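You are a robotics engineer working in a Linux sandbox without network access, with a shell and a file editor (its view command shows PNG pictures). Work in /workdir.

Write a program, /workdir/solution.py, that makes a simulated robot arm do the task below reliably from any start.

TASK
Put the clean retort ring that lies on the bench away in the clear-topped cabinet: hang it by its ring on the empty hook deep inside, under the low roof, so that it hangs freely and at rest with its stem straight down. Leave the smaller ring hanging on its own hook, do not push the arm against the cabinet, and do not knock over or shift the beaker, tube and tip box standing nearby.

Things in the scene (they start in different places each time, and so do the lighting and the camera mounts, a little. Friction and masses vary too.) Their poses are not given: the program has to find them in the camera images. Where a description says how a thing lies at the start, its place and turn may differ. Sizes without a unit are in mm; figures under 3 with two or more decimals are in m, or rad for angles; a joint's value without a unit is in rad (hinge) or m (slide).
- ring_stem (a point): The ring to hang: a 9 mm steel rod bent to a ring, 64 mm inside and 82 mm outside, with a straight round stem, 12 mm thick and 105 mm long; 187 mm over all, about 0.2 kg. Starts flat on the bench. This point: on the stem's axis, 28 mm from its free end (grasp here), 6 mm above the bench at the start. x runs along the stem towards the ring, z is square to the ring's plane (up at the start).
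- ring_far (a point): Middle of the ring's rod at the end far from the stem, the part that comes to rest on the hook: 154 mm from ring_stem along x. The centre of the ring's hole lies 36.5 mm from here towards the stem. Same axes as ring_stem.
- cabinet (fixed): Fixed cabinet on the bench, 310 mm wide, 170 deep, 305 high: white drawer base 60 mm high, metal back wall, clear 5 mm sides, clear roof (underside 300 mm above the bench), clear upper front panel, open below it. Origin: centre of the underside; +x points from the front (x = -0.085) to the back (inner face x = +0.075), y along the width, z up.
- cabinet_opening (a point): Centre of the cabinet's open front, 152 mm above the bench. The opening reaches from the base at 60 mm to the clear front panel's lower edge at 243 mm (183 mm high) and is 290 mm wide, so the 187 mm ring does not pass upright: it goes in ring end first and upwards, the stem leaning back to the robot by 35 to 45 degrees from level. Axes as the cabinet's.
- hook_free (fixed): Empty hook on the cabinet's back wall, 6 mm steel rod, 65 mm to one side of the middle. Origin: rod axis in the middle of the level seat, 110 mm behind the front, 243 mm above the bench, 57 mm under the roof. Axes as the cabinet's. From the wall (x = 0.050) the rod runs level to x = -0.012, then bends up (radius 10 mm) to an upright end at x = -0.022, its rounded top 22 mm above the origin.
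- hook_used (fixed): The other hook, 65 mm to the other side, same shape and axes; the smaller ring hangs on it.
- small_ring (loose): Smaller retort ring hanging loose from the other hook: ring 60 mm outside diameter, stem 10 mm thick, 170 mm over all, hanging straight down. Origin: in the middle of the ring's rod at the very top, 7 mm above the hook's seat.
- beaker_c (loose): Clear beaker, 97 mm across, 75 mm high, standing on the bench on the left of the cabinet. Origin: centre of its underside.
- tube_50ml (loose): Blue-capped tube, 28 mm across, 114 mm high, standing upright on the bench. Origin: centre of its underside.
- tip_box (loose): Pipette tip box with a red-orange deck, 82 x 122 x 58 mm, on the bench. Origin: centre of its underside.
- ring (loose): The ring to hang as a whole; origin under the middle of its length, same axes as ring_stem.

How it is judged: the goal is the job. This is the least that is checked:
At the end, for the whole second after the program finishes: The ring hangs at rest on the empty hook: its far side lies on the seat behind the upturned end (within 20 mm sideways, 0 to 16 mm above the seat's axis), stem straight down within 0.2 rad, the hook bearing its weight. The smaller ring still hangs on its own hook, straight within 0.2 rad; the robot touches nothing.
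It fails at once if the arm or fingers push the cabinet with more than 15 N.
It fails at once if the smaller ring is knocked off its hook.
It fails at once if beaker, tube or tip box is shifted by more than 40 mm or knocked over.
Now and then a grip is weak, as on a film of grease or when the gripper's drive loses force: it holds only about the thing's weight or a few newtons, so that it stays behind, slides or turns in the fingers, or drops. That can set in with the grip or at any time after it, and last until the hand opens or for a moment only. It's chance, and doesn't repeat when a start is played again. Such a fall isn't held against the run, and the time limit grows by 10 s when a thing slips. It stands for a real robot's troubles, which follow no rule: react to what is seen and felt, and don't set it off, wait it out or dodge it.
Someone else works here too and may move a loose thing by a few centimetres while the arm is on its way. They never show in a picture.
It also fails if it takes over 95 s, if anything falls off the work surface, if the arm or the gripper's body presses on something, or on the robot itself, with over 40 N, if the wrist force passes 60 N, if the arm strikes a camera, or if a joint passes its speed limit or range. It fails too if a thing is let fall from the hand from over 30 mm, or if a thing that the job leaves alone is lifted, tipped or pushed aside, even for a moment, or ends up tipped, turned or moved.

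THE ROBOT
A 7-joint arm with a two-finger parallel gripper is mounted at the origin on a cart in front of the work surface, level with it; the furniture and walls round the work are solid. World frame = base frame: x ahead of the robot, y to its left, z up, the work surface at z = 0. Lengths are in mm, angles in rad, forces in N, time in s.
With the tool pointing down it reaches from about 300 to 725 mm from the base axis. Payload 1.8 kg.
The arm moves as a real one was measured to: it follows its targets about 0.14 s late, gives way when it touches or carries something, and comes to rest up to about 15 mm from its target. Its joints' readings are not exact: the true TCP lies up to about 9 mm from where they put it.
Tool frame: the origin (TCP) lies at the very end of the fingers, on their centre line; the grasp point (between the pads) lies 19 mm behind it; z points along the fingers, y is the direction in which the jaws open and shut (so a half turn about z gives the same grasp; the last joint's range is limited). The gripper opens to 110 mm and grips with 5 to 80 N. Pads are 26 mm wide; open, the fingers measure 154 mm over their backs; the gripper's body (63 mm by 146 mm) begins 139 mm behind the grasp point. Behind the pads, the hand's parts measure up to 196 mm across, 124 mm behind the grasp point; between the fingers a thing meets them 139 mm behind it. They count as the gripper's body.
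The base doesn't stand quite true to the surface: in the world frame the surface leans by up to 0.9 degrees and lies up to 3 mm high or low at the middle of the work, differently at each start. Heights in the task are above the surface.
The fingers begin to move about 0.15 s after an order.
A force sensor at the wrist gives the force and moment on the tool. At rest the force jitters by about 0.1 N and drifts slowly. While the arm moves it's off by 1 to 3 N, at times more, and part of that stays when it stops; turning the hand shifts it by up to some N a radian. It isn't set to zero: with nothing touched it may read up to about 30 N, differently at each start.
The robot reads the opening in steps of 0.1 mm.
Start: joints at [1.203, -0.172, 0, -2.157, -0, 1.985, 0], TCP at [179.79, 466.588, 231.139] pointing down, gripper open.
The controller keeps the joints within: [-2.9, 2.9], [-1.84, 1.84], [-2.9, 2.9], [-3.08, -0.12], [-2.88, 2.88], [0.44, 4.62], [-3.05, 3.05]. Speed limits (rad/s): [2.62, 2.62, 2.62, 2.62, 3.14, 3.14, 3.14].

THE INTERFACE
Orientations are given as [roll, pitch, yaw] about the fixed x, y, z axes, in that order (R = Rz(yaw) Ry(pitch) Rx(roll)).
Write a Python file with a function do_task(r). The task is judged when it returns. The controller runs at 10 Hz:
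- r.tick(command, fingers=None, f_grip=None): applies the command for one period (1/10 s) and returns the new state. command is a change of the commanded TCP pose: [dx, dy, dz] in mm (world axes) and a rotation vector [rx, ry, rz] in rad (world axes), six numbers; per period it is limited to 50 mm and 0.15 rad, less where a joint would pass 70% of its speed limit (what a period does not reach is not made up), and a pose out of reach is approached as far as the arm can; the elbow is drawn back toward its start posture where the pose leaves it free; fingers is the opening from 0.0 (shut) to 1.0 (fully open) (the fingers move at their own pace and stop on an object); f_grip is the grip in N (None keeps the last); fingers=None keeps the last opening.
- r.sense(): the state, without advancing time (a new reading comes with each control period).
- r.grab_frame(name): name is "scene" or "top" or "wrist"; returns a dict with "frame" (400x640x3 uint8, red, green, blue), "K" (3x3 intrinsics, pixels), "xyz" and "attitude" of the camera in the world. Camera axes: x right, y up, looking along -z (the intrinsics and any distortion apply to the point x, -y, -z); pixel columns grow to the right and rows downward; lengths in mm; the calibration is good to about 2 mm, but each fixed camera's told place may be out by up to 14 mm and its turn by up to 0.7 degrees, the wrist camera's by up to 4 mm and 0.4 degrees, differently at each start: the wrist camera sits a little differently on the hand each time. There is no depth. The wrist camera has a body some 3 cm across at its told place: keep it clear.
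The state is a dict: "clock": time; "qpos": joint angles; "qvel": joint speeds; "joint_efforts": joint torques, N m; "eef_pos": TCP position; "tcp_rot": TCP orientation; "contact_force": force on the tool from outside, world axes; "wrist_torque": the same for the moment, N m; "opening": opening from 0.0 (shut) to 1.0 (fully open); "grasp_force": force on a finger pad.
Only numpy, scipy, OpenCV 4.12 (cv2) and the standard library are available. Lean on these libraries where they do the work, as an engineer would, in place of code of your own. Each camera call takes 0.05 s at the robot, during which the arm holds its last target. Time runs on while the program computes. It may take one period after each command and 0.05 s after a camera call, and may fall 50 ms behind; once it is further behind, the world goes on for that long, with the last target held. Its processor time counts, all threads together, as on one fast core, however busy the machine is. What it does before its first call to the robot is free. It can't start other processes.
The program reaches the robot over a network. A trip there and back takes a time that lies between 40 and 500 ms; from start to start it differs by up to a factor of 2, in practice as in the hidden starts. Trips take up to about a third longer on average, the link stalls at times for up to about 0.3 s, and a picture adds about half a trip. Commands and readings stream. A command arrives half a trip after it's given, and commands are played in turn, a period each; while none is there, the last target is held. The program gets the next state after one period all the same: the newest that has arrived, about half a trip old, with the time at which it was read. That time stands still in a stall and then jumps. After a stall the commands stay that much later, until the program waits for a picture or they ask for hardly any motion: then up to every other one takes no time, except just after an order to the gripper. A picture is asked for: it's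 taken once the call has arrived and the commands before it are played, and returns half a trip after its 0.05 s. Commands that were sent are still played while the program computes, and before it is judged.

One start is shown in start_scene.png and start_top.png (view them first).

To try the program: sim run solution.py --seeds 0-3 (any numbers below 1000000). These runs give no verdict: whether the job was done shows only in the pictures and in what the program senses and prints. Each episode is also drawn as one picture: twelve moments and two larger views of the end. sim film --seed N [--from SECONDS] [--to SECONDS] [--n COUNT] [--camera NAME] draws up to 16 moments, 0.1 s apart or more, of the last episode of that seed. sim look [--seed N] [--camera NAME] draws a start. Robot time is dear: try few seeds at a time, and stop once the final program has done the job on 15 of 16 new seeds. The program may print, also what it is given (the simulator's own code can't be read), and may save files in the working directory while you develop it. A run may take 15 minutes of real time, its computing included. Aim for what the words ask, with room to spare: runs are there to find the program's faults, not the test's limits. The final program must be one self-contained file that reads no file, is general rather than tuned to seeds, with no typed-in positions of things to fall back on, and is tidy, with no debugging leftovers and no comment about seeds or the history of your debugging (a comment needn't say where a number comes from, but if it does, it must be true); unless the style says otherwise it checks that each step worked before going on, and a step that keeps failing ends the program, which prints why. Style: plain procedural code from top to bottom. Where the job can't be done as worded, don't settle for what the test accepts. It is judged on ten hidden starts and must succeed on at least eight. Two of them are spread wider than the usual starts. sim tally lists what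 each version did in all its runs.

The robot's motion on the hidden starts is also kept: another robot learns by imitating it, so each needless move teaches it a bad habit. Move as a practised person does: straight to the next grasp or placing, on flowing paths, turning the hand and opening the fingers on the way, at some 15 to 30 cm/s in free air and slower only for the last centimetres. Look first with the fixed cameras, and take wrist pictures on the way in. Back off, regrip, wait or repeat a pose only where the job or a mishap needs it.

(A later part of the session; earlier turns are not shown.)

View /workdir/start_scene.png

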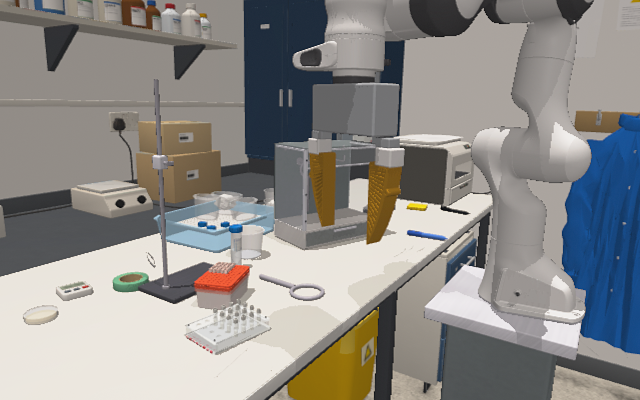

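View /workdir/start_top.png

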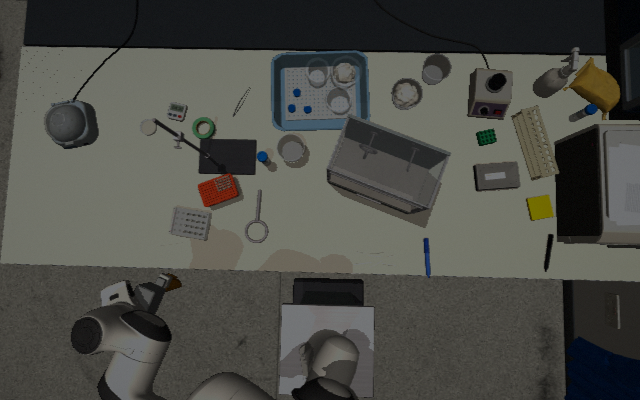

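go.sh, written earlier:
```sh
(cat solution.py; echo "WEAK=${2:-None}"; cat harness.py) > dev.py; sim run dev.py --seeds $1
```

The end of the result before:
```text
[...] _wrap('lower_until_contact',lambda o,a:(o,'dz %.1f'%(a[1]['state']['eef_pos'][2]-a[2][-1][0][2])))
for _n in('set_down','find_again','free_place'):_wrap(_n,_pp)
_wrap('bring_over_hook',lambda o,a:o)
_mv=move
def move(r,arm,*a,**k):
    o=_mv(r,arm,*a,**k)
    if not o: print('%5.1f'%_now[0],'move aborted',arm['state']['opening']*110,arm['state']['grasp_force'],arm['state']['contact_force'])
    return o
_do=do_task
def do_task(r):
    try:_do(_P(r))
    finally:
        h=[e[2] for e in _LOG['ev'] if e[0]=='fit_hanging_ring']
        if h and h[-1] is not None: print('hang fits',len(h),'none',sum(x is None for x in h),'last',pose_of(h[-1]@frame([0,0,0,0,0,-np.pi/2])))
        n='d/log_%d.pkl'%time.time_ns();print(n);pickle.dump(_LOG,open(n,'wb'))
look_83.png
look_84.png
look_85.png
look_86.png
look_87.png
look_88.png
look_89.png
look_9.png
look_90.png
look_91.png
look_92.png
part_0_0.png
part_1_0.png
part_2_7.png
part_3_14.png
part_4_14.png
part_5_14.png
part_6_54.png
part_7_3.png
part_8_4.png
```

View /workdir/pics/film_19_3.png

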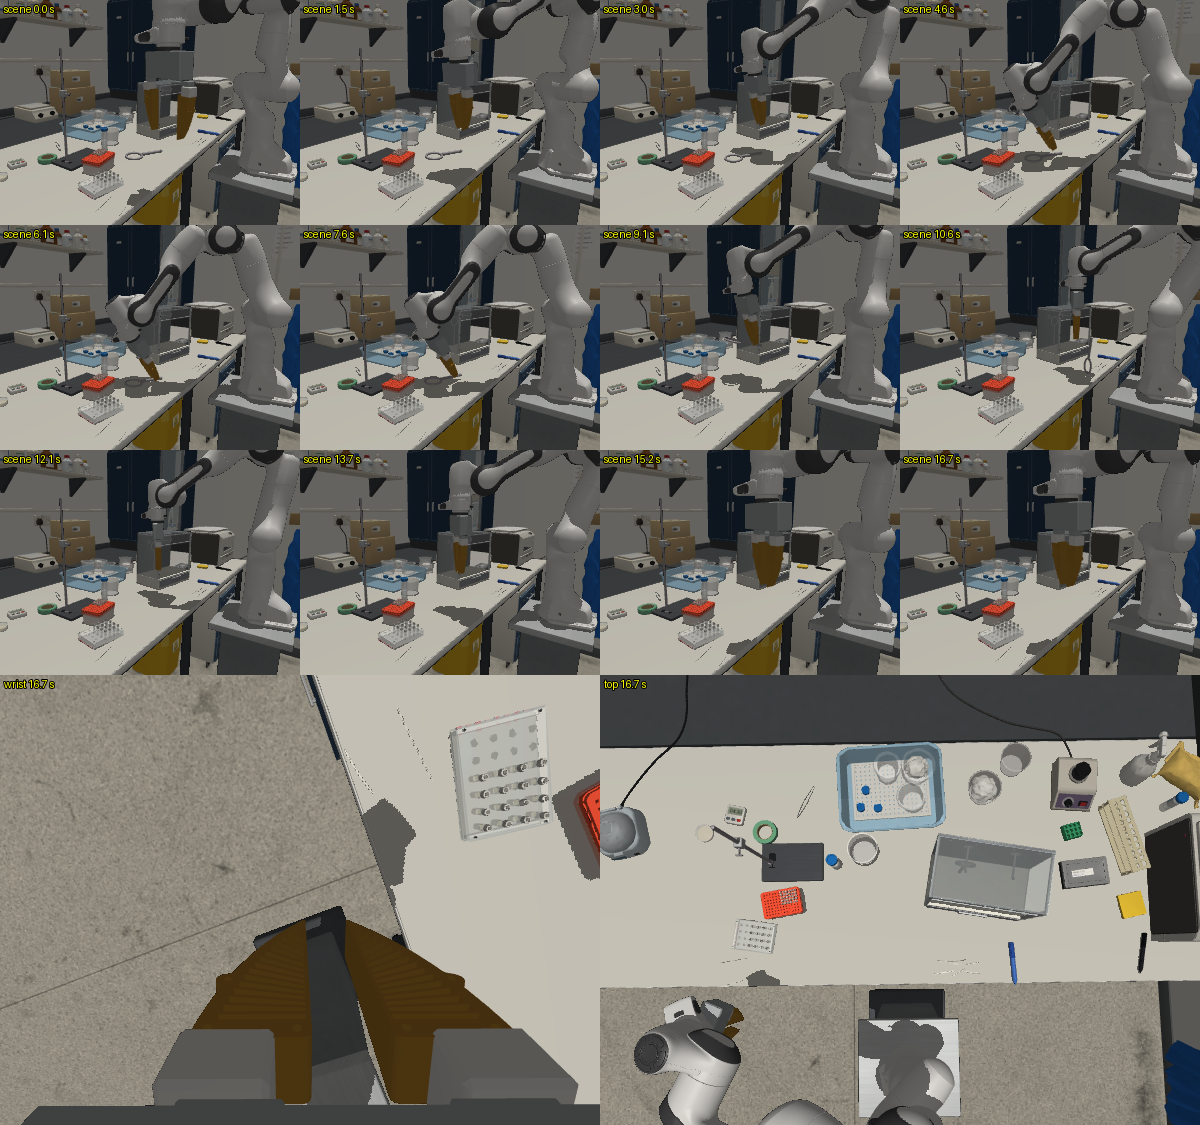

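```bash
cd /workdir && sed -n 290,635p solution.py
```

```bash
cd /workdir && sim tally; cat sig.py; ls -t d/log_* | head -5
```

```text


def jaw_offset(view):
    """How far along the tool's y the middle between the orange fingertips is seen; 0 if they are not."""
    tool = view['tool']
    expected = project(view, apply(tool, [[TIP_HALF_WIDTH, s * OPENING / 2, 0] for s in (-1, 1)]))[0]
    rows, columns = np.nonzero(colour_mask(view['image'], *FINGER_COLOUR))
    errors = []
    for (u, v), inwards in zip(expected, (1, -1)):
        near = (np.abs(columns - u) < 17) & (rows > v - 15) & (rows < v + 20)
        if near.sum() < 20:
            return 0.0
        tip = near & (rows < rows[near].min() + 4)
        errors.append(inwards * (inwards * columns[tip]).max() - u)
    return np.mean(errors) * OPENING / (expected[1, 0] - expected[0, 0])


def find_cabinet(view):
    """The cabinet's frame from the top picture, and the side (+1 left, -1 right) of the empty hook."""
    middle = np.r_[(REACH_LOW + REACH_HIGH) / 2, 0]
    cabinet = search(view, CABINET_FROM_TOP[::3], frame(grid(*middle[:, None], steps(48, 4) * DEG, [0], [0])),
                     grid(steps(280, 8), steps(440, 8), [0]), [8, 8, 3, 0.05, 0.004, 0.004], 1.5, 4)[0]
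    cabinet, quality = search(view, CABINET_FROM_TOP, cabinet @ frame(grid([0], [0], [0], steps(3, 1) * DEG, [0], [0])),
                              grid(steps(20, 2), steps(20, 2), [0]), [4, 4, 3, 0.03, 0.004, 0.004], 0.5, 3)
    if quality < 0.4:
        raise Failed('the cabinet was not found in the top picture')
    # The smaller ring shows as edges on both sides of its hook.
    strength = np.sqrt(view['tensor'][..., 0] + view['tensor'][..., 2])
    beside = grid(np.arange(-2, 34, 3), [-26, -22, -18, -14, -10, 10, 14, 18, 22, 26], [230])
    busy = {side: sample(np.minimum(strength, 0.04), project(view, apply(cabinet, beside + [0, side * HOOK_Y, 0]))[0]).mean()
            for side in (1, -1)}
    return frame(pose_of(cabinet) * [1, 1, 0, 1, 0, 0]), min(busy, key=busy.get)


def fit_cabinet_from_front(view, cabinet):
    frames = cabinet @ frame(grid([0], [0], [0], steps(2, 2) * DEG, [0], [0]))
    shifts = grid(steps(36, 3), steps(36, 4), steps(15, 3)) @ cabinet[:3, :3].T
    cabinet = search(view, CABINET_FROM_FRONT, frames, shifts, [5, 5, 5, 0.03, 0.01, 0.01], 2.5, 6)[0]
    cabinet, quality = search(view, CABINET_FROM_FRONT, cabinet[None], grid(*[steps(6, 1)] * 3),
                              [3, 3, 3, 0.01, 0.005, 0.005], 0.8, 3)
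    return cabinet if quality > 0.45 else None


def fit_cabinet_through_roof(view, cabinet):
    cabinet, quality = search(view, CABINET_THROUGH_ROOF, cabinet[None], grid(*[steps(9, 1.5)] * 3),
                              [3, 3, 3, 0.01, 0.01, 0.01], 1.2, 3)
    return cabinet if quality > 0.4 else None


def ring_in_tool(lean, roll, distance):
    """The ring's frame in the tool frame, for a stem gripped at a distance from ring_far."""
    return FLIP @ frame([0, 0, 0, 0, 0, lean]) @ frame([distance, 0, 0, 0, -roll, 0])


def lean_of(held):
    return np.arctan2(-held[2, 0], held[0, 0])


def fit_held_ring(view, expected):
    """The ring's frame in the tool frame, also if it has turned or slid; None if it is not seen."""
    tool, spread = view['tool'], [4, 4, 4, 0.03, 0.1, 0.05]
    ring, quality = search(view, HELD_RING, (tool @ expected)[None], grid(*[steps(8, 2)] * 3), spread, 1.5, 2)
    if quality < 0.6:
        turned = tool @ frame(grid([0], [0], [0], [0], [0], np.arange(-8, 100, 4) * DEG)) @ expected
        fits = [search(view, HELD_RING, turned @ frame([slide, 0, 0, 0, 0, 0]), grid(*[steps(6, 3)] * 3), spread, 2, 2)
                for slide in (-12, 0, 12, 24)]
        ring, quality = max(fits + [(ring, quality)], key=lambda fit: fit[1])
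    return np.linalg.inv(tool) @ ring if quality > 0.45 else None


def fit_hanging_ring(view, cabinet, side, last):
    """The ring's frame in the cabinet's frame if it is seen on the hook, else None."""
    spread, upright = [2, 3, 4, 0.05, 0.1, 0.05], frame([0, 0, 0, 0, 0, 90 * DEG])
    poses = grid([25], [side * HOOK_Y], [SEAT_Z], steps(56, 8) * DEG, steps(3, 3) * DEG, steps(12, 4) * DEG)
    shifts = grid(np.arange(-16, 36, 2), steps(4, 2), [0]) @ cabinet[:3, :3].T
    ring, quality = search(view, WHOLE_RING, cabinet @ frame(poses) @ upright, shifts, spread, 1.0, 5)
    if last is not None:
        same, as_good = refine(view, WHOLE_RING, cabinet @ last, spread)
        if as_good > quality - 0.05:
            ring, quality = same, as_good
    return np.linalg.inv(cabinet) @ ring if quality > 0.45 else None


# ================================================================ planning

def hand_spheres(opening):
    """[x, y, z, radius] in the tool frame: the wedge-shaped fingers, their carriers, body, camera, wrist."""
    half, fingers = opening / 2, []
    for z in range(6, 140, 11):
        width, back = min(TIP_HALF_WIDTH + z / 4, 13) - 2, half + min(0.47 * z, 13 + 0.22 * z) - 1
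        fingers += [(x, s * back, -z, 2) for x in (-width, 0, width) for s in (-1, 1)]
    carriers = [(0, s * (half + y), -150, 18) for y in (0, 27) for s in (-1, 1)]
    body = [(x, y, -z, 14) for x in (-20, 20) for y in (-62, -21, 21, 62) for z in (169, 200, 230)]
    wrist = [(*EYE[:3, 3], 20), (0, 0, -270, 55), (55, 55, -275, 30), (0, 0, -348, 65)]
    return np.array(fingers + carriers + body + wrist, float)


OPEN_HAND, SHUT_HAND = hand_spheres(OPENING), hand_spheres(2 * STEM_ROD)
RING_SPHERES = np.c_[WHOLE_RING[::6, :3], np.full(len(WHOLE_RING[::6]), STEM_ROD)]


def clearance(poses, spheres, cabinet, boxes=CABINET_BOXES):
    """For each hand pose, the least distance of the spheres from the cabinet and the robot's column."""
    points = apply(tool_frame(poses), spheres[:, :3])
    local = apply(np.linalg.inv(cabinet), points)[..., None, :]
    outside = np.maximum(boxes[:, 0] - local, local - boxes[:, 1])
    gap = (np.linalg.norm(np.maximum(outside, 0), axis=-1) + np.minimum(outside.max(-1), 0)).min(-1)
    return (np.minimum(gap, np.linalg.norm(points[..., :2], axis=-1) - 100) - spheres[:, 3]).min(-1)


def neighbour_gap(poses, neighbours):
    """The least distance of the open hand from the things standing near the ring."""
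    points, radii = apply(tool_frame(poses), OPEN_HAND[:, :3]).reshape(-1, 3), np.tile(OPEN_HAND[:, 3], len(poses))
    gap = 50.0
    for tree, top in neighbours:
        low = points[:, 2] - radii < top + 15
        aside = tree.query(points[low, :2], distance_upper_bound=40)[0]
        gap = (np.hypot(aside, np.maximum(points[low, 2] - top, 0)) - radii[low]).min(initial=gap)
    return gap


def between(poses, count=8):
    return np.vstack([np.linspace(a, b, count) for a, b in zip(poses, poses[1:])])


def follow_joints(joints, poses):
    """The joint angles with which the controller will follow the poses, one period each."""
    out = []
    for goal in tool_frame(poses):
        T, axes = np.eye(4), []
        for (a, d, twist), angle in zip(LINKS, joints):
            c, s, ct, st = np.cos(angle), np.sin(angle), np.cos(twist * DEG), np.sin(twist * DEG)
            T = T @ [[c, -s, 0, a], [s * ct, c * ct, -st, -st * d], [s * st, c * st, ct, ct * d], [0, 0, 0, 1]]
            axes.append(T[:3, 2:])
        axes, tcp = np.array(axes), T[:3, 3] + TOOL_LENGTH * T[:3, 2]
        jacobian = np.c_[np.cross(axes[..., 0], tcp - axes[..., 1]), 300 * axes[..., 0]].T
        error = np.r_[goal[:3, 3] - tcp, 300 * cv2.Rodrigues(goal[:3, :3] @ T[:3, :3].T)[0].ravel()]
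        pull = -ELBOW_PULL * joints
        joints = joints + pull + jacobian.T @ np.linalg.solve(jacobian @ jacobian.T + np.eye(6), error - jacobian @ pull)
        out.append(joints)
    return np.array(out)


def trajectory(start, legs, blend=5):
    """One pose per period along legs of (pose, speed), with rounded corners and soft ends."""
    corners, times = np.array([start] + [pose for pose, _ in legs]), [0.0]
    for a, (b, speed) in zip(corners, legs):
        turning = max(abs(b[3] - a[3]) / 1.25, np.linalg.norm(b[4:] - a[4:]) / 0.6) * max(1, 100 / speed)
        times.append(times[-1] + max(np.linalg.norm(b[:3] - a[:3]) / speed, turning, 0.05))
    clock = np.arange(2 - blend, np.ceil(times[-1] * 10) + blend) / 10
    window = np.hanning(blend + 2)[1:-1]
    return np.array([np.convolve(np.interp(clock, times, c), window / window.sum(), 'valid') for c in corners.T]).T


def paced(joints, poses):
    """The same poses, drawn out where a joint would be too fast for the controller."""
    haste = (np.abs(np.diff(follow_joints(joints, poses), axis=0)) * 10 / JOINT_SPEED).max(1, initial=0)
    haste[:1] = 0       # the first period only makes up for the arm's lag
    if haste.max(initial=0) < 0.55:
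        return poses
    clock = np.r_[0, np.cumsum(uniform_filter1d(maximum_filter1d(np.clip(haste / 0.55, 1, 4), 3), 3))]
    return np.array([np.interp(np.arange(np.ceil(clock[-1]) + 1), clock, c) for c in poses.T]).T


def raised(pose, height):
    return pose + [0, 0, height, 0, 0, 0]


def backed_off(pose, distance):
    return pose - np.r_[tool_frame(pose)[:3, 2] * distance, 0, 0, 0]


def lifted(grasp):
    return raised(backed_off(grasp, 15), 40)


def grasp_poses(ring, style, near_yaw):
    """The poses from which to look, to look again, and to grip, for a style of grasp."""
    lean, roll, twist, distance, slanting = style
    stem = apply(ring, [[-distance, 0, 0]])[0]
    lift = TIP_HALF_WIDTH * abs(np.sin(lean)) + OPENING / 2 * abs(np.sin(roll)) - STEM_ROD
    grasp = np.r_[stem + [0, 0, lift], pose_of(ring, near_yaw)[3] + twist, roll, -lean]
    if slanting:
        return raised(backed_off(grasp, 130), 25), backed_off(grasp, 36), grasp
    return raised(grasp, 140) * [1, 1, 1, 1, 1, 0.3], raised(backed_off(grasp, 24), 10), grasp


def route(start, goal, spheres, cabinet):
    """Legs from start to goal: straight if that is free, else round the cabinet's front."""
    ways = [[start, goal]]
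    for x, y, share in itertools.product((-190, -230, -270), (-120, 0, 120, 200, 280), (0.2, 0.5, 0.8)):
        via = start + share * (goal - start)
        via[:2], via[2] = apply(cabinet, [[x, y, 0]])[0, :2], max(start[2], goal[2])
        ways.append([start, via, goal])
    length = [sum(np.linalg.norm((b - a) * [1, 1, 1, 150, 150, 150]) for a, b in zip(way, way[1:])) for way in ways]
    best, least = None, np.inf
    for k in np.argsort(length):
        if length[k] >= least:
            break
        poses = between(ways[k], 24 // (len(ways[k]) - 1))
        gaps = clearance(poses, spheres, cabinet)
        tight = np.maximum(min(36, gaps[0], gaps[-1]) - gaps, 0).max()
        folded = np.maximum(285 - np.linalg.norm(poses[:, :2], axis=1), 0).max()
        cost = length[k] + 20 * tight + 5 * folded
        if cost < least:
            best, least = ways[k], cost
    return [(pose, FAST) for pose in best[1:]]


def grasp_styles():
    """(lean, roll, twist, distance, slanting), the most desirable first, and what each costs."""
    styles = list(itertools.product(np.array([28, 24, 20, 0, -18, -32]) * DEG, np.array([0, 5, -5, 10, -10, 15, -15]) * DEG,
                                    np.array([0, 7, -7, 14, -14]) * DEG, (GRASP_AT, 146, 166), (False, True)))
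    costs = [(LEAN - lean) / DEG * 0.5 + 60 * (lean < LEAST_LEAN) + abs(roll) / DEG * 0.7 + abs(twist) / DEG * 0.5
             + abs(distance - GRASP_AT) * 0.4 + slanting for lean, roll, twist, distance, slanting in styles]
    return [(styles[k], costs[k]) for k in np.argsort(costs) if styles[k][3] * np.cos(styles[k][0]) > 130]


GRASP_STYLES = grasp_styles()


def lies_in_cabinet(ring, cabinet):
    return ring[2, 3] > cabinet[2, 3] + FLOOR_Z / 2


def plan_grasp(arm, ring, cabinet, neighbours=(), hovering=False):
    """The best style of grasp that keeps clear of cabinet, neighbours and joint limits, and its yaw."""
    outward = np.arctan2(*apply(ring, [[-GRASP_AT, 0, 0]])[0, 1::-1])
    boxes = CABINET_BOXES[1:] if lies_in_cabinet(ring, cabinet) else CABINET_BOXES
    best, least = None, np.inf
    for style, cost in GRASP_STYLES:
        if cost >= least:
            break
        poses = grasp_poses(ring, style, arm['pose'][3] if hovering else outward)
        cost += 4 * max(8 - neighbour_gap(between(poses[1:], 3), neighbours), 0)
        if cost >= least:
            continue
        gap = clearance(between(poses, 3), OPEN_HAND, cabinet, boxes).min()
        cost += 3 * max(25 - gap, 0)
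        if cost >= least or gap < 8:
            continue
        for turns in (0, -1, 1):
            hover, near, grasp = (pose + [0, 0, 0, 2 * np.pi * turns, 0, 0] for pose in poses)
            if abs(grasp[3] - outward) > 200 * DEG:
                continue
            legs = [(hover, FAST), (near, 170), (grasp, 40), (lifted(grasp), 150), (hover, 200)]
            joints = follow_joints(arm['state']['qpos'], trajectory(arm['pose'], legs))
            margin = np.minimum(joints - JOINT_LOW, JOINT_HIGH - joints)[5:].min()
            haste = (np.abs(np.diff(joints[3:], axis=0)) * 10 / JOINT_SPEED).max()
            total = cost + 600 * max(0.08 - margin, 0) + 15 * max(haste - 0.7, 0)
            if total < least:
                best, least = (style, grasp[3]), total
    if best is None:
        raise Failed('the ring lies where the hand cannot reach its stem')
    return best


def free_place(arm, overview, cabinet, last_place):
    """The nearest place on the bare bench where the ring can be laid and gripped anew, as a ring frame."""
    tcp, yaw = arm['pose'][:2], arm['pose'][3]
    edges = overview['tensor'][..., 0] + overview['tensor'][..., 2] > 0.04 ** 2
    crowded = cv2.dilate(edges.astype(np.uint8), cv2.getStructuringElement(cv2.MORPH_ELLIPSE, (21, 21)))
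    changes = grid(steps(240, 30), steps(240, 30), steps(120, 30) * DEG)
    changes = changes[np.argsort(np.linalg.norm(changes * [1, 1, 130], axis=1))]
    stems = np.c_[tcp + changes[:, :2], np.full(len(changes), cabinet[2, 3] + STEM_ROD), yaw + changes[:, 2], 0 * changes[:, :2]]
    places = frame(stems) @ frame([GRASP_AT, 0, 0, 0, 0, 0])
    bare = ~sample(crowded, project(overview, apply(places, RING_SPHERES[:, :3]))[0]).any(1)
    reach, turn = np.hypot(*stems[:, :2].T), stems[:, 3] - np.arctan2(stems[:, 1], stems[:, 0])
    options = list(places[bare & (reach > 350) & (reach < 600) & (np.abs(turn) < 150 * DEG)])
    if np.linalg.norm(apply(last_place, [[-GRASP_AT, 0, 0]])[0, :2] - tcp) < 80:
        options.insert(0, last_place)
    for place in options:
        poses = np.array(grasp_poses(place, (LEAST_LEAN + 4 * DEG, 0, 0, GRASP_AT, False), yaw))
        if clearance(poses, np.vstack([OPEN_HAND, [[GRASP_AT, 0, -50, 10]]]), cabinet).min() > 22:
            return place
    return last_place


def pose_at_cabinet(cabinet, side, held, x, z, rise):
    """The hand pose that holds ring_far at (x, z) in line with the hook, the stem rising at that angle."""
    pose = np.r_[0, 0, 0, pose_of(cabinet)[3], 0, min(rise * DEG - lean_of(held), MOST_PITCH)]
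    pose[:3] = apply(cabinet, [[x, side * HOOK_Y, z]])[0] - (tool_frame(pose) @ held)[:3, 3]
    return pose


# ================================================================ moving and sensing

def measured_pose(state, near_yaw):
    T = np.eye(4)
    T[:3, :3], T[:3, 3] = Rotation.from_euler('xyz', state['tcp_rot']).as_matrix(), state['eef_pos']
    return pose_of(T @ FLIP, near_yaw)


def step(r, arm, pose, opening=None, grip=None, trim=True):
    """One period towards a pose. While trim is on, the arm's sag and friction are made up for."""
    if arm['state']['clock'] > arm['deadline']:
        raise Failed('the time is up')
    sent, last = pose + arm['trim'], arm['history'][-1][6:]
    turn = Rotation.from_matrix(frame(sent)[:3, :3] @ frame(last)[:3, :3].T).as_rotvec()
    state = r.tick(np.r_[sent[:3] - last[:3], turn], None if opening is None else opening / FULL_OPENING, grip)
    arm['history'] = arm['history'][1:] + [np.r_[pose, sent]]
    if trim and state['clock'] > arm['state']['clock']:
        # The reading answers to an order some periods old: take the one it lies nearest to.
        here, ages = measured_pose(state, pose[3]), np.arange(2.5, 7.1, 0.25)
        past = np.array([np.interp(-ages, np.arange(-8, 1), c) for c in np.transpose(arm['history'])]).T
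        k = np.argmin(np.linalg.norm((past[:, :6] - here) * [1, 1, 1, 200, 200, 200], axis=1) + 0.05 * np.abs(ages - 4))
        arm['trim'] = np.clip(arm['trim'] + 0.25 * (past[k, 6:] - here - arm['trim']), -MOST_TRIM, MOST_TRIM)
    arm['pose'], arm['state'] = np.array(pose), state
    return state


def wait(r, arm, periods, opening=None, grip=None):
    for k in range(periods):
        step(r, arm, arm['pose'], opening if k == 0 else None, grip if k == 0 else None, trim=False)


def stem_between_fingers(arm):
    return 1.2 < arm['state']['opening'] * FULL_OPENING < 15


def grip_is_firm(arm):
    return stem_between_fingers(arm) and arm['state']['grasp_force'] > GRIP / 3


def move(r, arm, legs, opening=None, grip_check=None, in_contact=False):
    """Follow the legs. Stops and returns False on a collision, or when the check of the grip fails.
    A move that starts in_contact is neither guarded nor trimmed."""
    force, pressed = arm['state']['contact_force'], 0
    for k, pose in enumerate(paced(arm['state']['qpos'], trajectory(arm['pose'], legs))):
        state = step(r, arm, pose, opening if k == 0 else None, trim=not in_contact)
        pressed = pressed + 1 if np.linalg.norm(state['contact_force'] - force) > 10 and not in_contact else 0
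        force = force + 0.05 * (state['contact_force'] - force) * (not pressed)
        if pressed >= 2:
            for back in trajectory(pose, [(measured_pose(state, pose[3]), FAST)], blend=3):
                step(r, arm, back, trim=False)
            return False
        if grip_check and not grip_check(arm):
            return False
    return True


def lower_until_contact(r, arm, legs, speed, force, depth):
    """Follow the legs and go on straight down by at most depth, until something bears the hand.
    The hand is left pressing on it."""
    start = legs[-1][0]
    poses, forces, heights = trajectory(arm['pose'], legs + [(raised(start, -depth), speed)]), [], []
```

```text
versions 1-2: 4 runs
version 3, x1.py: 1 runs, on seeds 0; peak wrist force 12 N, highest fall 26 mm, largest shift of a thing to be left alone 0 mm
version 4, x1.py: 1 runs, on seeds 0; peak wrist force 17 N, highest fall 1 mm, largest shift of a thing to be left alone 0 mm
version 5, dev.py: 4 runs, on seeds 1,7,14,28; peak wrist force 14 N, highest fall 20 mm, largest shift of a thing to be left alone 0 mm
version 6, x1.py: 1 runs, on seeds 39; peak wrist force 21 N, highest fall 0 mm, largest shift of a thing to be left alone 0 mm
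version 7, dev.py: 4 runs, on seeds 7,14,25,54; peak wrist force 15 N, highest fall 1 mm, largest shift of a thing to be left alone 0 mm
version 8, dev.py: 1 runs, on seeds 2; peak wrist force 16 N, highest fall 1 mm, largest shift of a thing to be left alone 0 mm
version 9, dev.py: 1 runs, on seeds 3; peak wrist force 14 N, highest fall 715 mm, largest shift of a thing to be left alone 0 mm
version 10, dev.py: 1 runs, on seeds 4; peak wrist force 51 N, highest fall 0 mm, largest shift of a thing to be left alone 0 mm
version 11, dev.py: 1 runs, on seeds 3; peak wrist force 11 N, highest fall 578 mm, largest shift of a thing to be left alone 0 mm
version 12, dev.py: 1 runs, on seeds 4; peak wrist force 8 N, highest fall 3 mm, largest shift of a thing to be left alone 0 mm
version 13, dev.py: 1 runs, on seeds 5; peak wrist force 10 N, highest fall 60 mm, largest shift of a thing to be left alone 0 mm
version 14, dev.py: 1 runs, on seeds 6; peak wrist force 16 N, highest fall 30 mm, largest shift of a thing to be left alone 0 mm
The program as it stands hasn't run.
import pickle,sys,numpy as np
np.set_printoptions(precision=1,suppress=True,linewidth=220)
L=pickle.load(open(sys.argv[1],'rb'));cum=np.cumsum([c[:3] for c,s in L['st']],0)+L['st'][0][1]['eef_pos']
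for i,(c,s) in enumerate(L['st']):
    if float(sys.argv[2])<=s['clock']<=float(sys.argv[3]):print('%.2f'%s['clock'],cum[i],s['eef_pos'],np.degrees(s['tcp_rot']),s['contact_force'],'op %.1f g %.1f'%(s['opening']*110,s['grasp_force']))
d/log_1799224134902789588.pkl
d/log_1799224102275342981.pkl
d/log_1799224052032729785.pkl
d/log_1799224020343680579.pkl
d/log_1799223775353276328.pkl
```

```bash
cd /workdir && export OMP_NUM_THREADS=1 OPENBLAS_NUM_THREADS=1; python3 sig.py d/log_1799224020343680579.pkl 7 12.5
```

```bash
cd /workdir && bash go.sh 100-103
```

```text
7.08 [418.9 133.8   6.1] [417.8 135.2   2.9] [179.7  28.6  59.3] [ 1.4  0.5 11.3] op 7.3 g 71.4
7.17 [419.6 135.   19.8] [417.8 135.2   2.9] [179.7  28.6  59.3] [ 1.2  0.4 10.7] op 7.3 g 71.4
7.28 [420.3 136.3  34.3] [417.8 135.2   3.1] [179.7  28.6  59.3] [ 1.8 -0.5  5. ] op 7.3 g 71.2
7.32 [421.  137.4  46.6] [417.8 135.2   3.2] [179.7  28.6  59.3] [ 1.7 -0.3  3.5] op 7.3 g 71.0
7.47 [421.4 138.1  54.8] [417.9 135.6   6.9] [179.7  28.6  59.3] [ 2.3  0.1 -3.1] op 7.2 g 70.0
7.59 [421.6 138.4  58.4] [418.6 137.1  15.9] [179.7  28.8  59.1] [ 2.  -0.1 -3.5] op 7.2 g 70.0
7.68 [421.6 138.5  59.2] [419.7 138.6  25.7] [179.6  28.8  59. ] [ 1.2 -0.7 -2.7] op 7.2 g 70.0
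8.11 [421.6 138.5  60.9] [422.2 141.9  49.5] [179.2  28.3  58.6] [ 2.3 -0.2 -2.1] op 7.2 g 70.0
8.21 [420.9 138.1  67.6] [422.1 141.8  49.5] [179.2  28.3  58.6] [ 1.9 -0.3 -2.9] op 7.2 g 70.0
8.32 [420.4 137.9  81. ] [422.1 141.6  49.4] [179.2  28.3  58.5] [ 2.  -0.3 -2.7] op 7.2 g 70.0
8.42 [420.  137.8 100.3] [422.7 141.5  50.2] [179.1  28.2  58.5] [ 1.8 -0.5 -3.3] op 7.2 g 70.0
8.50 [419.6 137.8 121.1] [424.4 141.4  53.2] [179.   27.8  58.3] [ 2.4  0.1 -3.6] op 7.2 g 70.0
8.59 [418.9 137.8 140.9] [427.4 140.8  61.2] [178.9  26.9  58.3] [ 2.8  0.5 -3.9] op 7.2 g 70.0
8.71 [416.8 136.5 159.2] [431.1 140.   80. ] [178.9  24.7  58.5] [ 3.3  0.5 -4.9] op 7.2 g 70.0
8.80 [411.7 130.5 173.9] [432.8 140.  100.4] [179.1  22.2  58.6] [ 1.9  0.4 -3.2] op 7.2 g 70.0
8.91 [403.1 117.3 182.2] [432.7 139.4 127.1] [179.3  18.8  58.6] [ 3.5 -0.9 -3. ] op 7.2 g 70.0
9.00 [391.8  97.8 184.9] [430.3 137.7 148.3] [179.4  15.9  58.4] [ 4.  -0.6 -1.6] op 7.2 g 70.0
9.12 [379.7  75.4 184.4] [423.7 130.5 169.5] [179.5  12.9  57.3] [ 4.1  0.5 -1.6] op 7.2 g 70.0
9.22 [368.   52.8 183.5] [415.  117.1 180.3] [179.6  11.   55.4] [ 2.5  2.  -0.5] op 7.2 g 70.0
9.32 [356.1  29.7 183.1] [403.8  97.1 184.1] [179.8   9.8  53. ] [ 1.7 -1.4 -1.1] op 7.2 g 70.0
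9.42 [344.3   6.6 182.5] [390.8  73.8 183. ] [-179.7    9.    50.1] [ 0.   1.1 -1.5] op 7.2 g 70.0
9.52 [332.9 -16.3 182.2] [377.   50.3 180.1] [-179.1    8.2   46.5] [ 2.2 -1.8 -0.3] op 9.8 g 5.6
9.97 [335.3 -14.8 182.2] [331.3 -18.7 175.8] [-178.2    4.4   33.7] [ 0.8 -1.9 -1.5] op 9.2 g 5.0
10.07 [346.1 -11.  181.8] [330.8 -17.7 177.1] [-178.4    4.1   33.4] [ 1.  -0.7 -2.2] op 9.2 g 5.0
10.17 [364.1  -4.2 179.4] [330.4 -16.7 176.3] [-178.5    4.2   33.3] [ 2.5  0.3 -5. ] op 8.8 g 5.0
10.27 [387.6   5.  176.1] [335.1 -14.4 176.5] [-179.1    3.6   33.2] [ 3.8 -0.5 -1.1] op 8.3 g 5.0
10.38 [411.4  14.4 172.2] [346.1 -10.3 178.6] [179.7   2.4  33.2] [ 1.8  1.2 -1.1] op 8.2 g 5.0
10.47 [433.6  23.6 167.3] [357.8  -5.2 179.3] [179.1   1.4  33.1] [ 1.5  0.4 -3.4] op 8.2 g 5.0
10.57 [453.2  31.4 160.5] [376.7   2.3 177.7] [178.8   0.5  33.1] [ 1.1 -0.1 -0.8] op 1.8 g 0.0
10.68 [466.5  36.7 151.4] [399.9  10.  175.8] [178.7  -0.1  32.9] [ 0.7 -0.7 -0.4] op 0.5 g 0.0
10.77 [467.1  36.9 150.3] [418.6  16.5 172.8] [178.8  -0.4  32.7] [ 1.6 -0.1 -0.7] op 0.5 g 0.0
10.88 [467.1  36.9 150.3] [442.2  25.  164.5] [179.   -0.3  32.6] [ 3.   0.6 -0.5] op 0.5 g 0.0
10.98 [467.1  36.9 150.3] [455.2  29.5 154.7] [179.2   0.4  32.6] [ 3.8 -0.5 -0.6] op 0.5 g 0.0
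11.08 [467.1  36.9 150.3] [460.9  31.3 146.7] [179.5   1.2  32.6] [ 3.1  0.8 -1.8] op 19.5 g 0.0
11.18 [467.1  36.9 150.3] [463.   32.  143.5] [179.6   1.6  32.6] [ 2.7  0.2 -1. ] op 25.9 g 0.0
11.28 [467.1  36.9 150.3] [464.1  32.6 143.6] [179.6   1.6  32.6] [ 2.4 -0.2 -0.6] op 26.9 g 0.0
11.38 [467.1  36.9 150.3] [464.9  33.2 144.3] [179.6   1.5  32.7] [ 2.2 -0.   0.3] op 27.0 g 0.0
11.47 [467.1  36.9 150.3] [465.3  33.8 144.7] [179.6   1.4  32.7] [ 1.8 -0.  -0.1] op 27.0 g 0.0
11.57 [467.1  36.9 150.3] [465.3  34.5 144.8] [179.6   1.4  32.7] [1.7 0.1 0. ] op 27.0 g 0.0
12.45 [465.9  38.7 150.7] [465.3  34.9 144.9] [179.6   1.4  32.6] [ 2.1 -0.4  0.1] op 27.0 g 0.0
```

```text
seed 100: ran (26.63 s, 1.38 s of it while the program computed)
  peaks (forces smoothed over 0.04 s; joint_speed as a share of its limit): {'wrist_N': 10.18, 'joint_speed': 0.37}
  printed:
      0.0 find_cabinet (array([ 581.99, -161.45,   -0.19]), -1) q0.81
      0.0 find_ring_from_top [534.39 147.14   6.    -0.08   0.    -0.  ] 
      0.0 plan_grasp (array([28.,  0.,  0.]), (154.0, False), '') 
      2.3 find_ring_from_wrist [547.82 172.35  11.64  -0.08   0.    -0.02] q0.83
      2.3 plan_grasp (array([28.,  0.,  0.]), (154.0, False), ('gap 50', [], 'jaw 0.0')) 
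      3.9 find_ring_from_wrist [547.54 173.61   8.39  -0.08  -0.    -0.01] q0.84
      6.5 lower_until_contact (True, 'dz -6.1') 
      7.9 fit_held_ring (array([132.,   2., -74.]), 'lean 28 roll 0') q0.91
     11.6 fit_held_ring (array([131.,   1., -73.]), 'lean 29 roll -1') q0.74
     11.6 fit_cabinet_from_front [ 592.75 -143.94    4.85   -0.19   -0.      0.01] q0.77
     13.9 fit_held_ring (array([132.,   2., -73.]), 'lean 27 roll -0') q0.83
     13.9 fit_cabinet_through_roof [ 591.1  -144.51    7.11   -0.19   -0.01    0.01] q0.63
     13.9 bring_over_hook [  5.84 -62.39 282.49] 
     16.7 lower_until_contact (True, 'dz -10.4') 
    Done: the ring hangs at rest on the hook.
    hang fits 11 none 0 last [ 21.15 -65.43 249.12   0.08   0.01   0.01]
    d/log_1799224311669210941.pkl
seed 101: ran (27.92 s, 1.57 s of it while the program computed)
  peaks (forces smoothed over 0.04 s; joint_speed as a share of its limit): {'wrist_N': 12.31, 'joint_speed': 0.49}
  printed:
      0.0 find_cabinet (array([ 609.25, -193.58,   -0.17]), -1) q0.76
      0.0 find_ring_from_top [394.88 143.52   6.    -2.33   0.    -0.  ] 
      0.0 plan_grasp (array([28.,  0.,  0.]), (154.0, True), '') 
      3.7 find_ring_from_wrist [398.68 151.51   7.05  -2.34   0.01  -0.  ] q0.83
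      3.7 plan_grasp (array([28.,  0.,  0.]), (154.0, True), ('gap 50', [59, 76], 'jaw 1.8')) 
      5.3 find_ring_from_wrist [396.88 151.47   4.04  -2.35   0.02  -0.04] q0.87
      7.7 lower_until_contact (True, 'dz -9.3') 
      8.8 fit_held_ring (array([134.,   1., -68.]), 'lean 26 roll 1') q0.89
     13.7 fit_held_ring (array([134.,   1., -69.]), 'lean 25 roll 2') q0.75
     13.7 fit_cabinet_from_front [ 614.34 -192.34    7.11   -0.16   -0.      0.03] q0.81
     15.9 fit_held_ring (array([134.,   1., -69.]), 'lean 25 roll 2') q0.75
     15.9 fit_cabinet_through_roof [ 612.97 -192.97    9.02   -0.16   -0.01    0.03] q0.61
     15.9 bring_over_hook [  7.57 -61.26 282.66] 
     18.3 lower_until_contact (True, 'dz -10.0') 
    Done: the ring hangs at rest on the hook.
    hang fits 13 none 0 last [ 24.31 -65.3  249.3   -0.05   0.     0.01]
    d/log_1799224302519729407.pkl
seed 102: ran (28.59 s, 1.48 s of it while the program computed)
  peaks (forces smoothed over 0.04 s; joint_speed as a share of its limit): {'wrist_N': 15.19, 'joint_speed': 0.48}; upsets: ['ring was moved 26 mm at 1.9 s']
  printed:
      0.0 find_cabinet (array([ 603.95, -125.66,   -0.31]), -1) q0.83
      0.0 find_ring_from_top [457.5  236.     6.    -3.14   0.    -0.  ] 
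      0.0 plan_grasp (array([28.,  0.,  0.]), (154.0, False), '') 
      2.8 find_ring_from_wrist [423.98 239.16   5.14  -3.11   0.    -0.02] q0.81
      2.8 plan_grasp (array([28.,  0.,  0.]), (154.0, False), ('gap 36', [57], 'jaw 0.7')) 
      4.3 find_ring_from_wrist [423.33 238.93   2.94  -3.1   -0.    -0.04] q0.75
      6.9 lower_until_contact (True, 'dz -4.0') 
      8.5 fit_held_ring (array([130.,  -1., -62.]), 'lean 26 roll 1') q0.88
     13.5 fit_held_ring (array([130.,  -2., -62.]), 'lean 26 roll 0') q0.77
     13.5 fit_cabinet_from_front [ 599.28 -132.75    1.56   -0.31   -0.      0.01] q0.69
     15.8 fit_held_ring (array([129.,  -2., -63.]), 'lean 27 roll 0') q0.73
     15.8 fit_cabinet_through_roof [ 598.25 -134.01    3.07   -0.31    0.      0.01] q0.55
     15.8 bring_over_hook [  6.52 -63.72 279.72] 
     18.3 lower_until_contact (True, 'dz -9.6') 
    Done: the ring hangs at rest on the hook.
    hang fits 13 none 0 last [ 23.1  -65.24 249.13  -0.04   0.01   0.01]
    d/log_1799224298281400095.pkl
seed 103: ran (24.22 s, 1.38 s of it while the program computed)
  peaks (forces smoothed over 0.04 s; joint_speed as a share of its limit): {'wrist_N': 13.11, 'joint_speed': 0.33}; upsets: ['ring was moved 18 mm at 2.3 s']
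  printed:
      0.0 find_cabinet (array([ 579.46, -156.  ,   -0.27]), -1) q0.76
      0.0 find_ring_from_top [530.85 161.34   6.     1.15   0.    -0.  ] 
      0.0 plan_grasp (array([ 28., -10.,   0.]), (154.0, True), '') 
      2.7 find_ring_from_wrist [537.48 122.45   6.86   1.12  -0.     0.01] q0.82
      2.7 plan_grasp (array([ 28., -15.,   7.]), (154.0, False), ('gap 14', [115, 76], 'jaw 0.0')) 
      4.7 find_ring_from_wrist [537.23 123.36   9.41   1.12   0.01   0.01] q0.82
      6.8 lower_until_contact (True, 'dz -7.0') 
      8.3 fit_held_ring (array([137.,  10., -63.]), 'lean 26 roll 15') q0.90
     11.8 fit_held_ring (array([136.,  10., -65.]), 'lean 26 roll 16') q0.70
     11.8 fit_cabinet_from_front [ 583.71 -182.87    3.84   -0.27    0.      0.02] q0.77
     14.0 fit_held_ring (array([137.,  10., -67.]), 'lean 26 roll 17') q0.78
     14.0 fit_cabinet_through_roof [ 582.42 -183.12    5.55   -0.27   -0.      0.02] q0.65
     14.0 bring_over_hook [  7.81 -63.53 281.23] 
     16.6 lower_until_contact (True, 'dz -10.9') 
    Done: the ring hangs at rest on the hook.
    hang fits 9 none 0 last [ 23.58 -63.4  248.97   0.75  -0.06   0.02]
    d/log_1799224295991814078.pkl
seed 100 drawn, picture: /workdir/pics/film_26_100.png
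seed 101 drawn, picture: /workdir/pics/film_26_101.png
seed 102 drawn, picture: /workdir/pics/film_26_102.png
seed 103 drawn, picture: /workdir/pics/film_26_103.png
4 run
```

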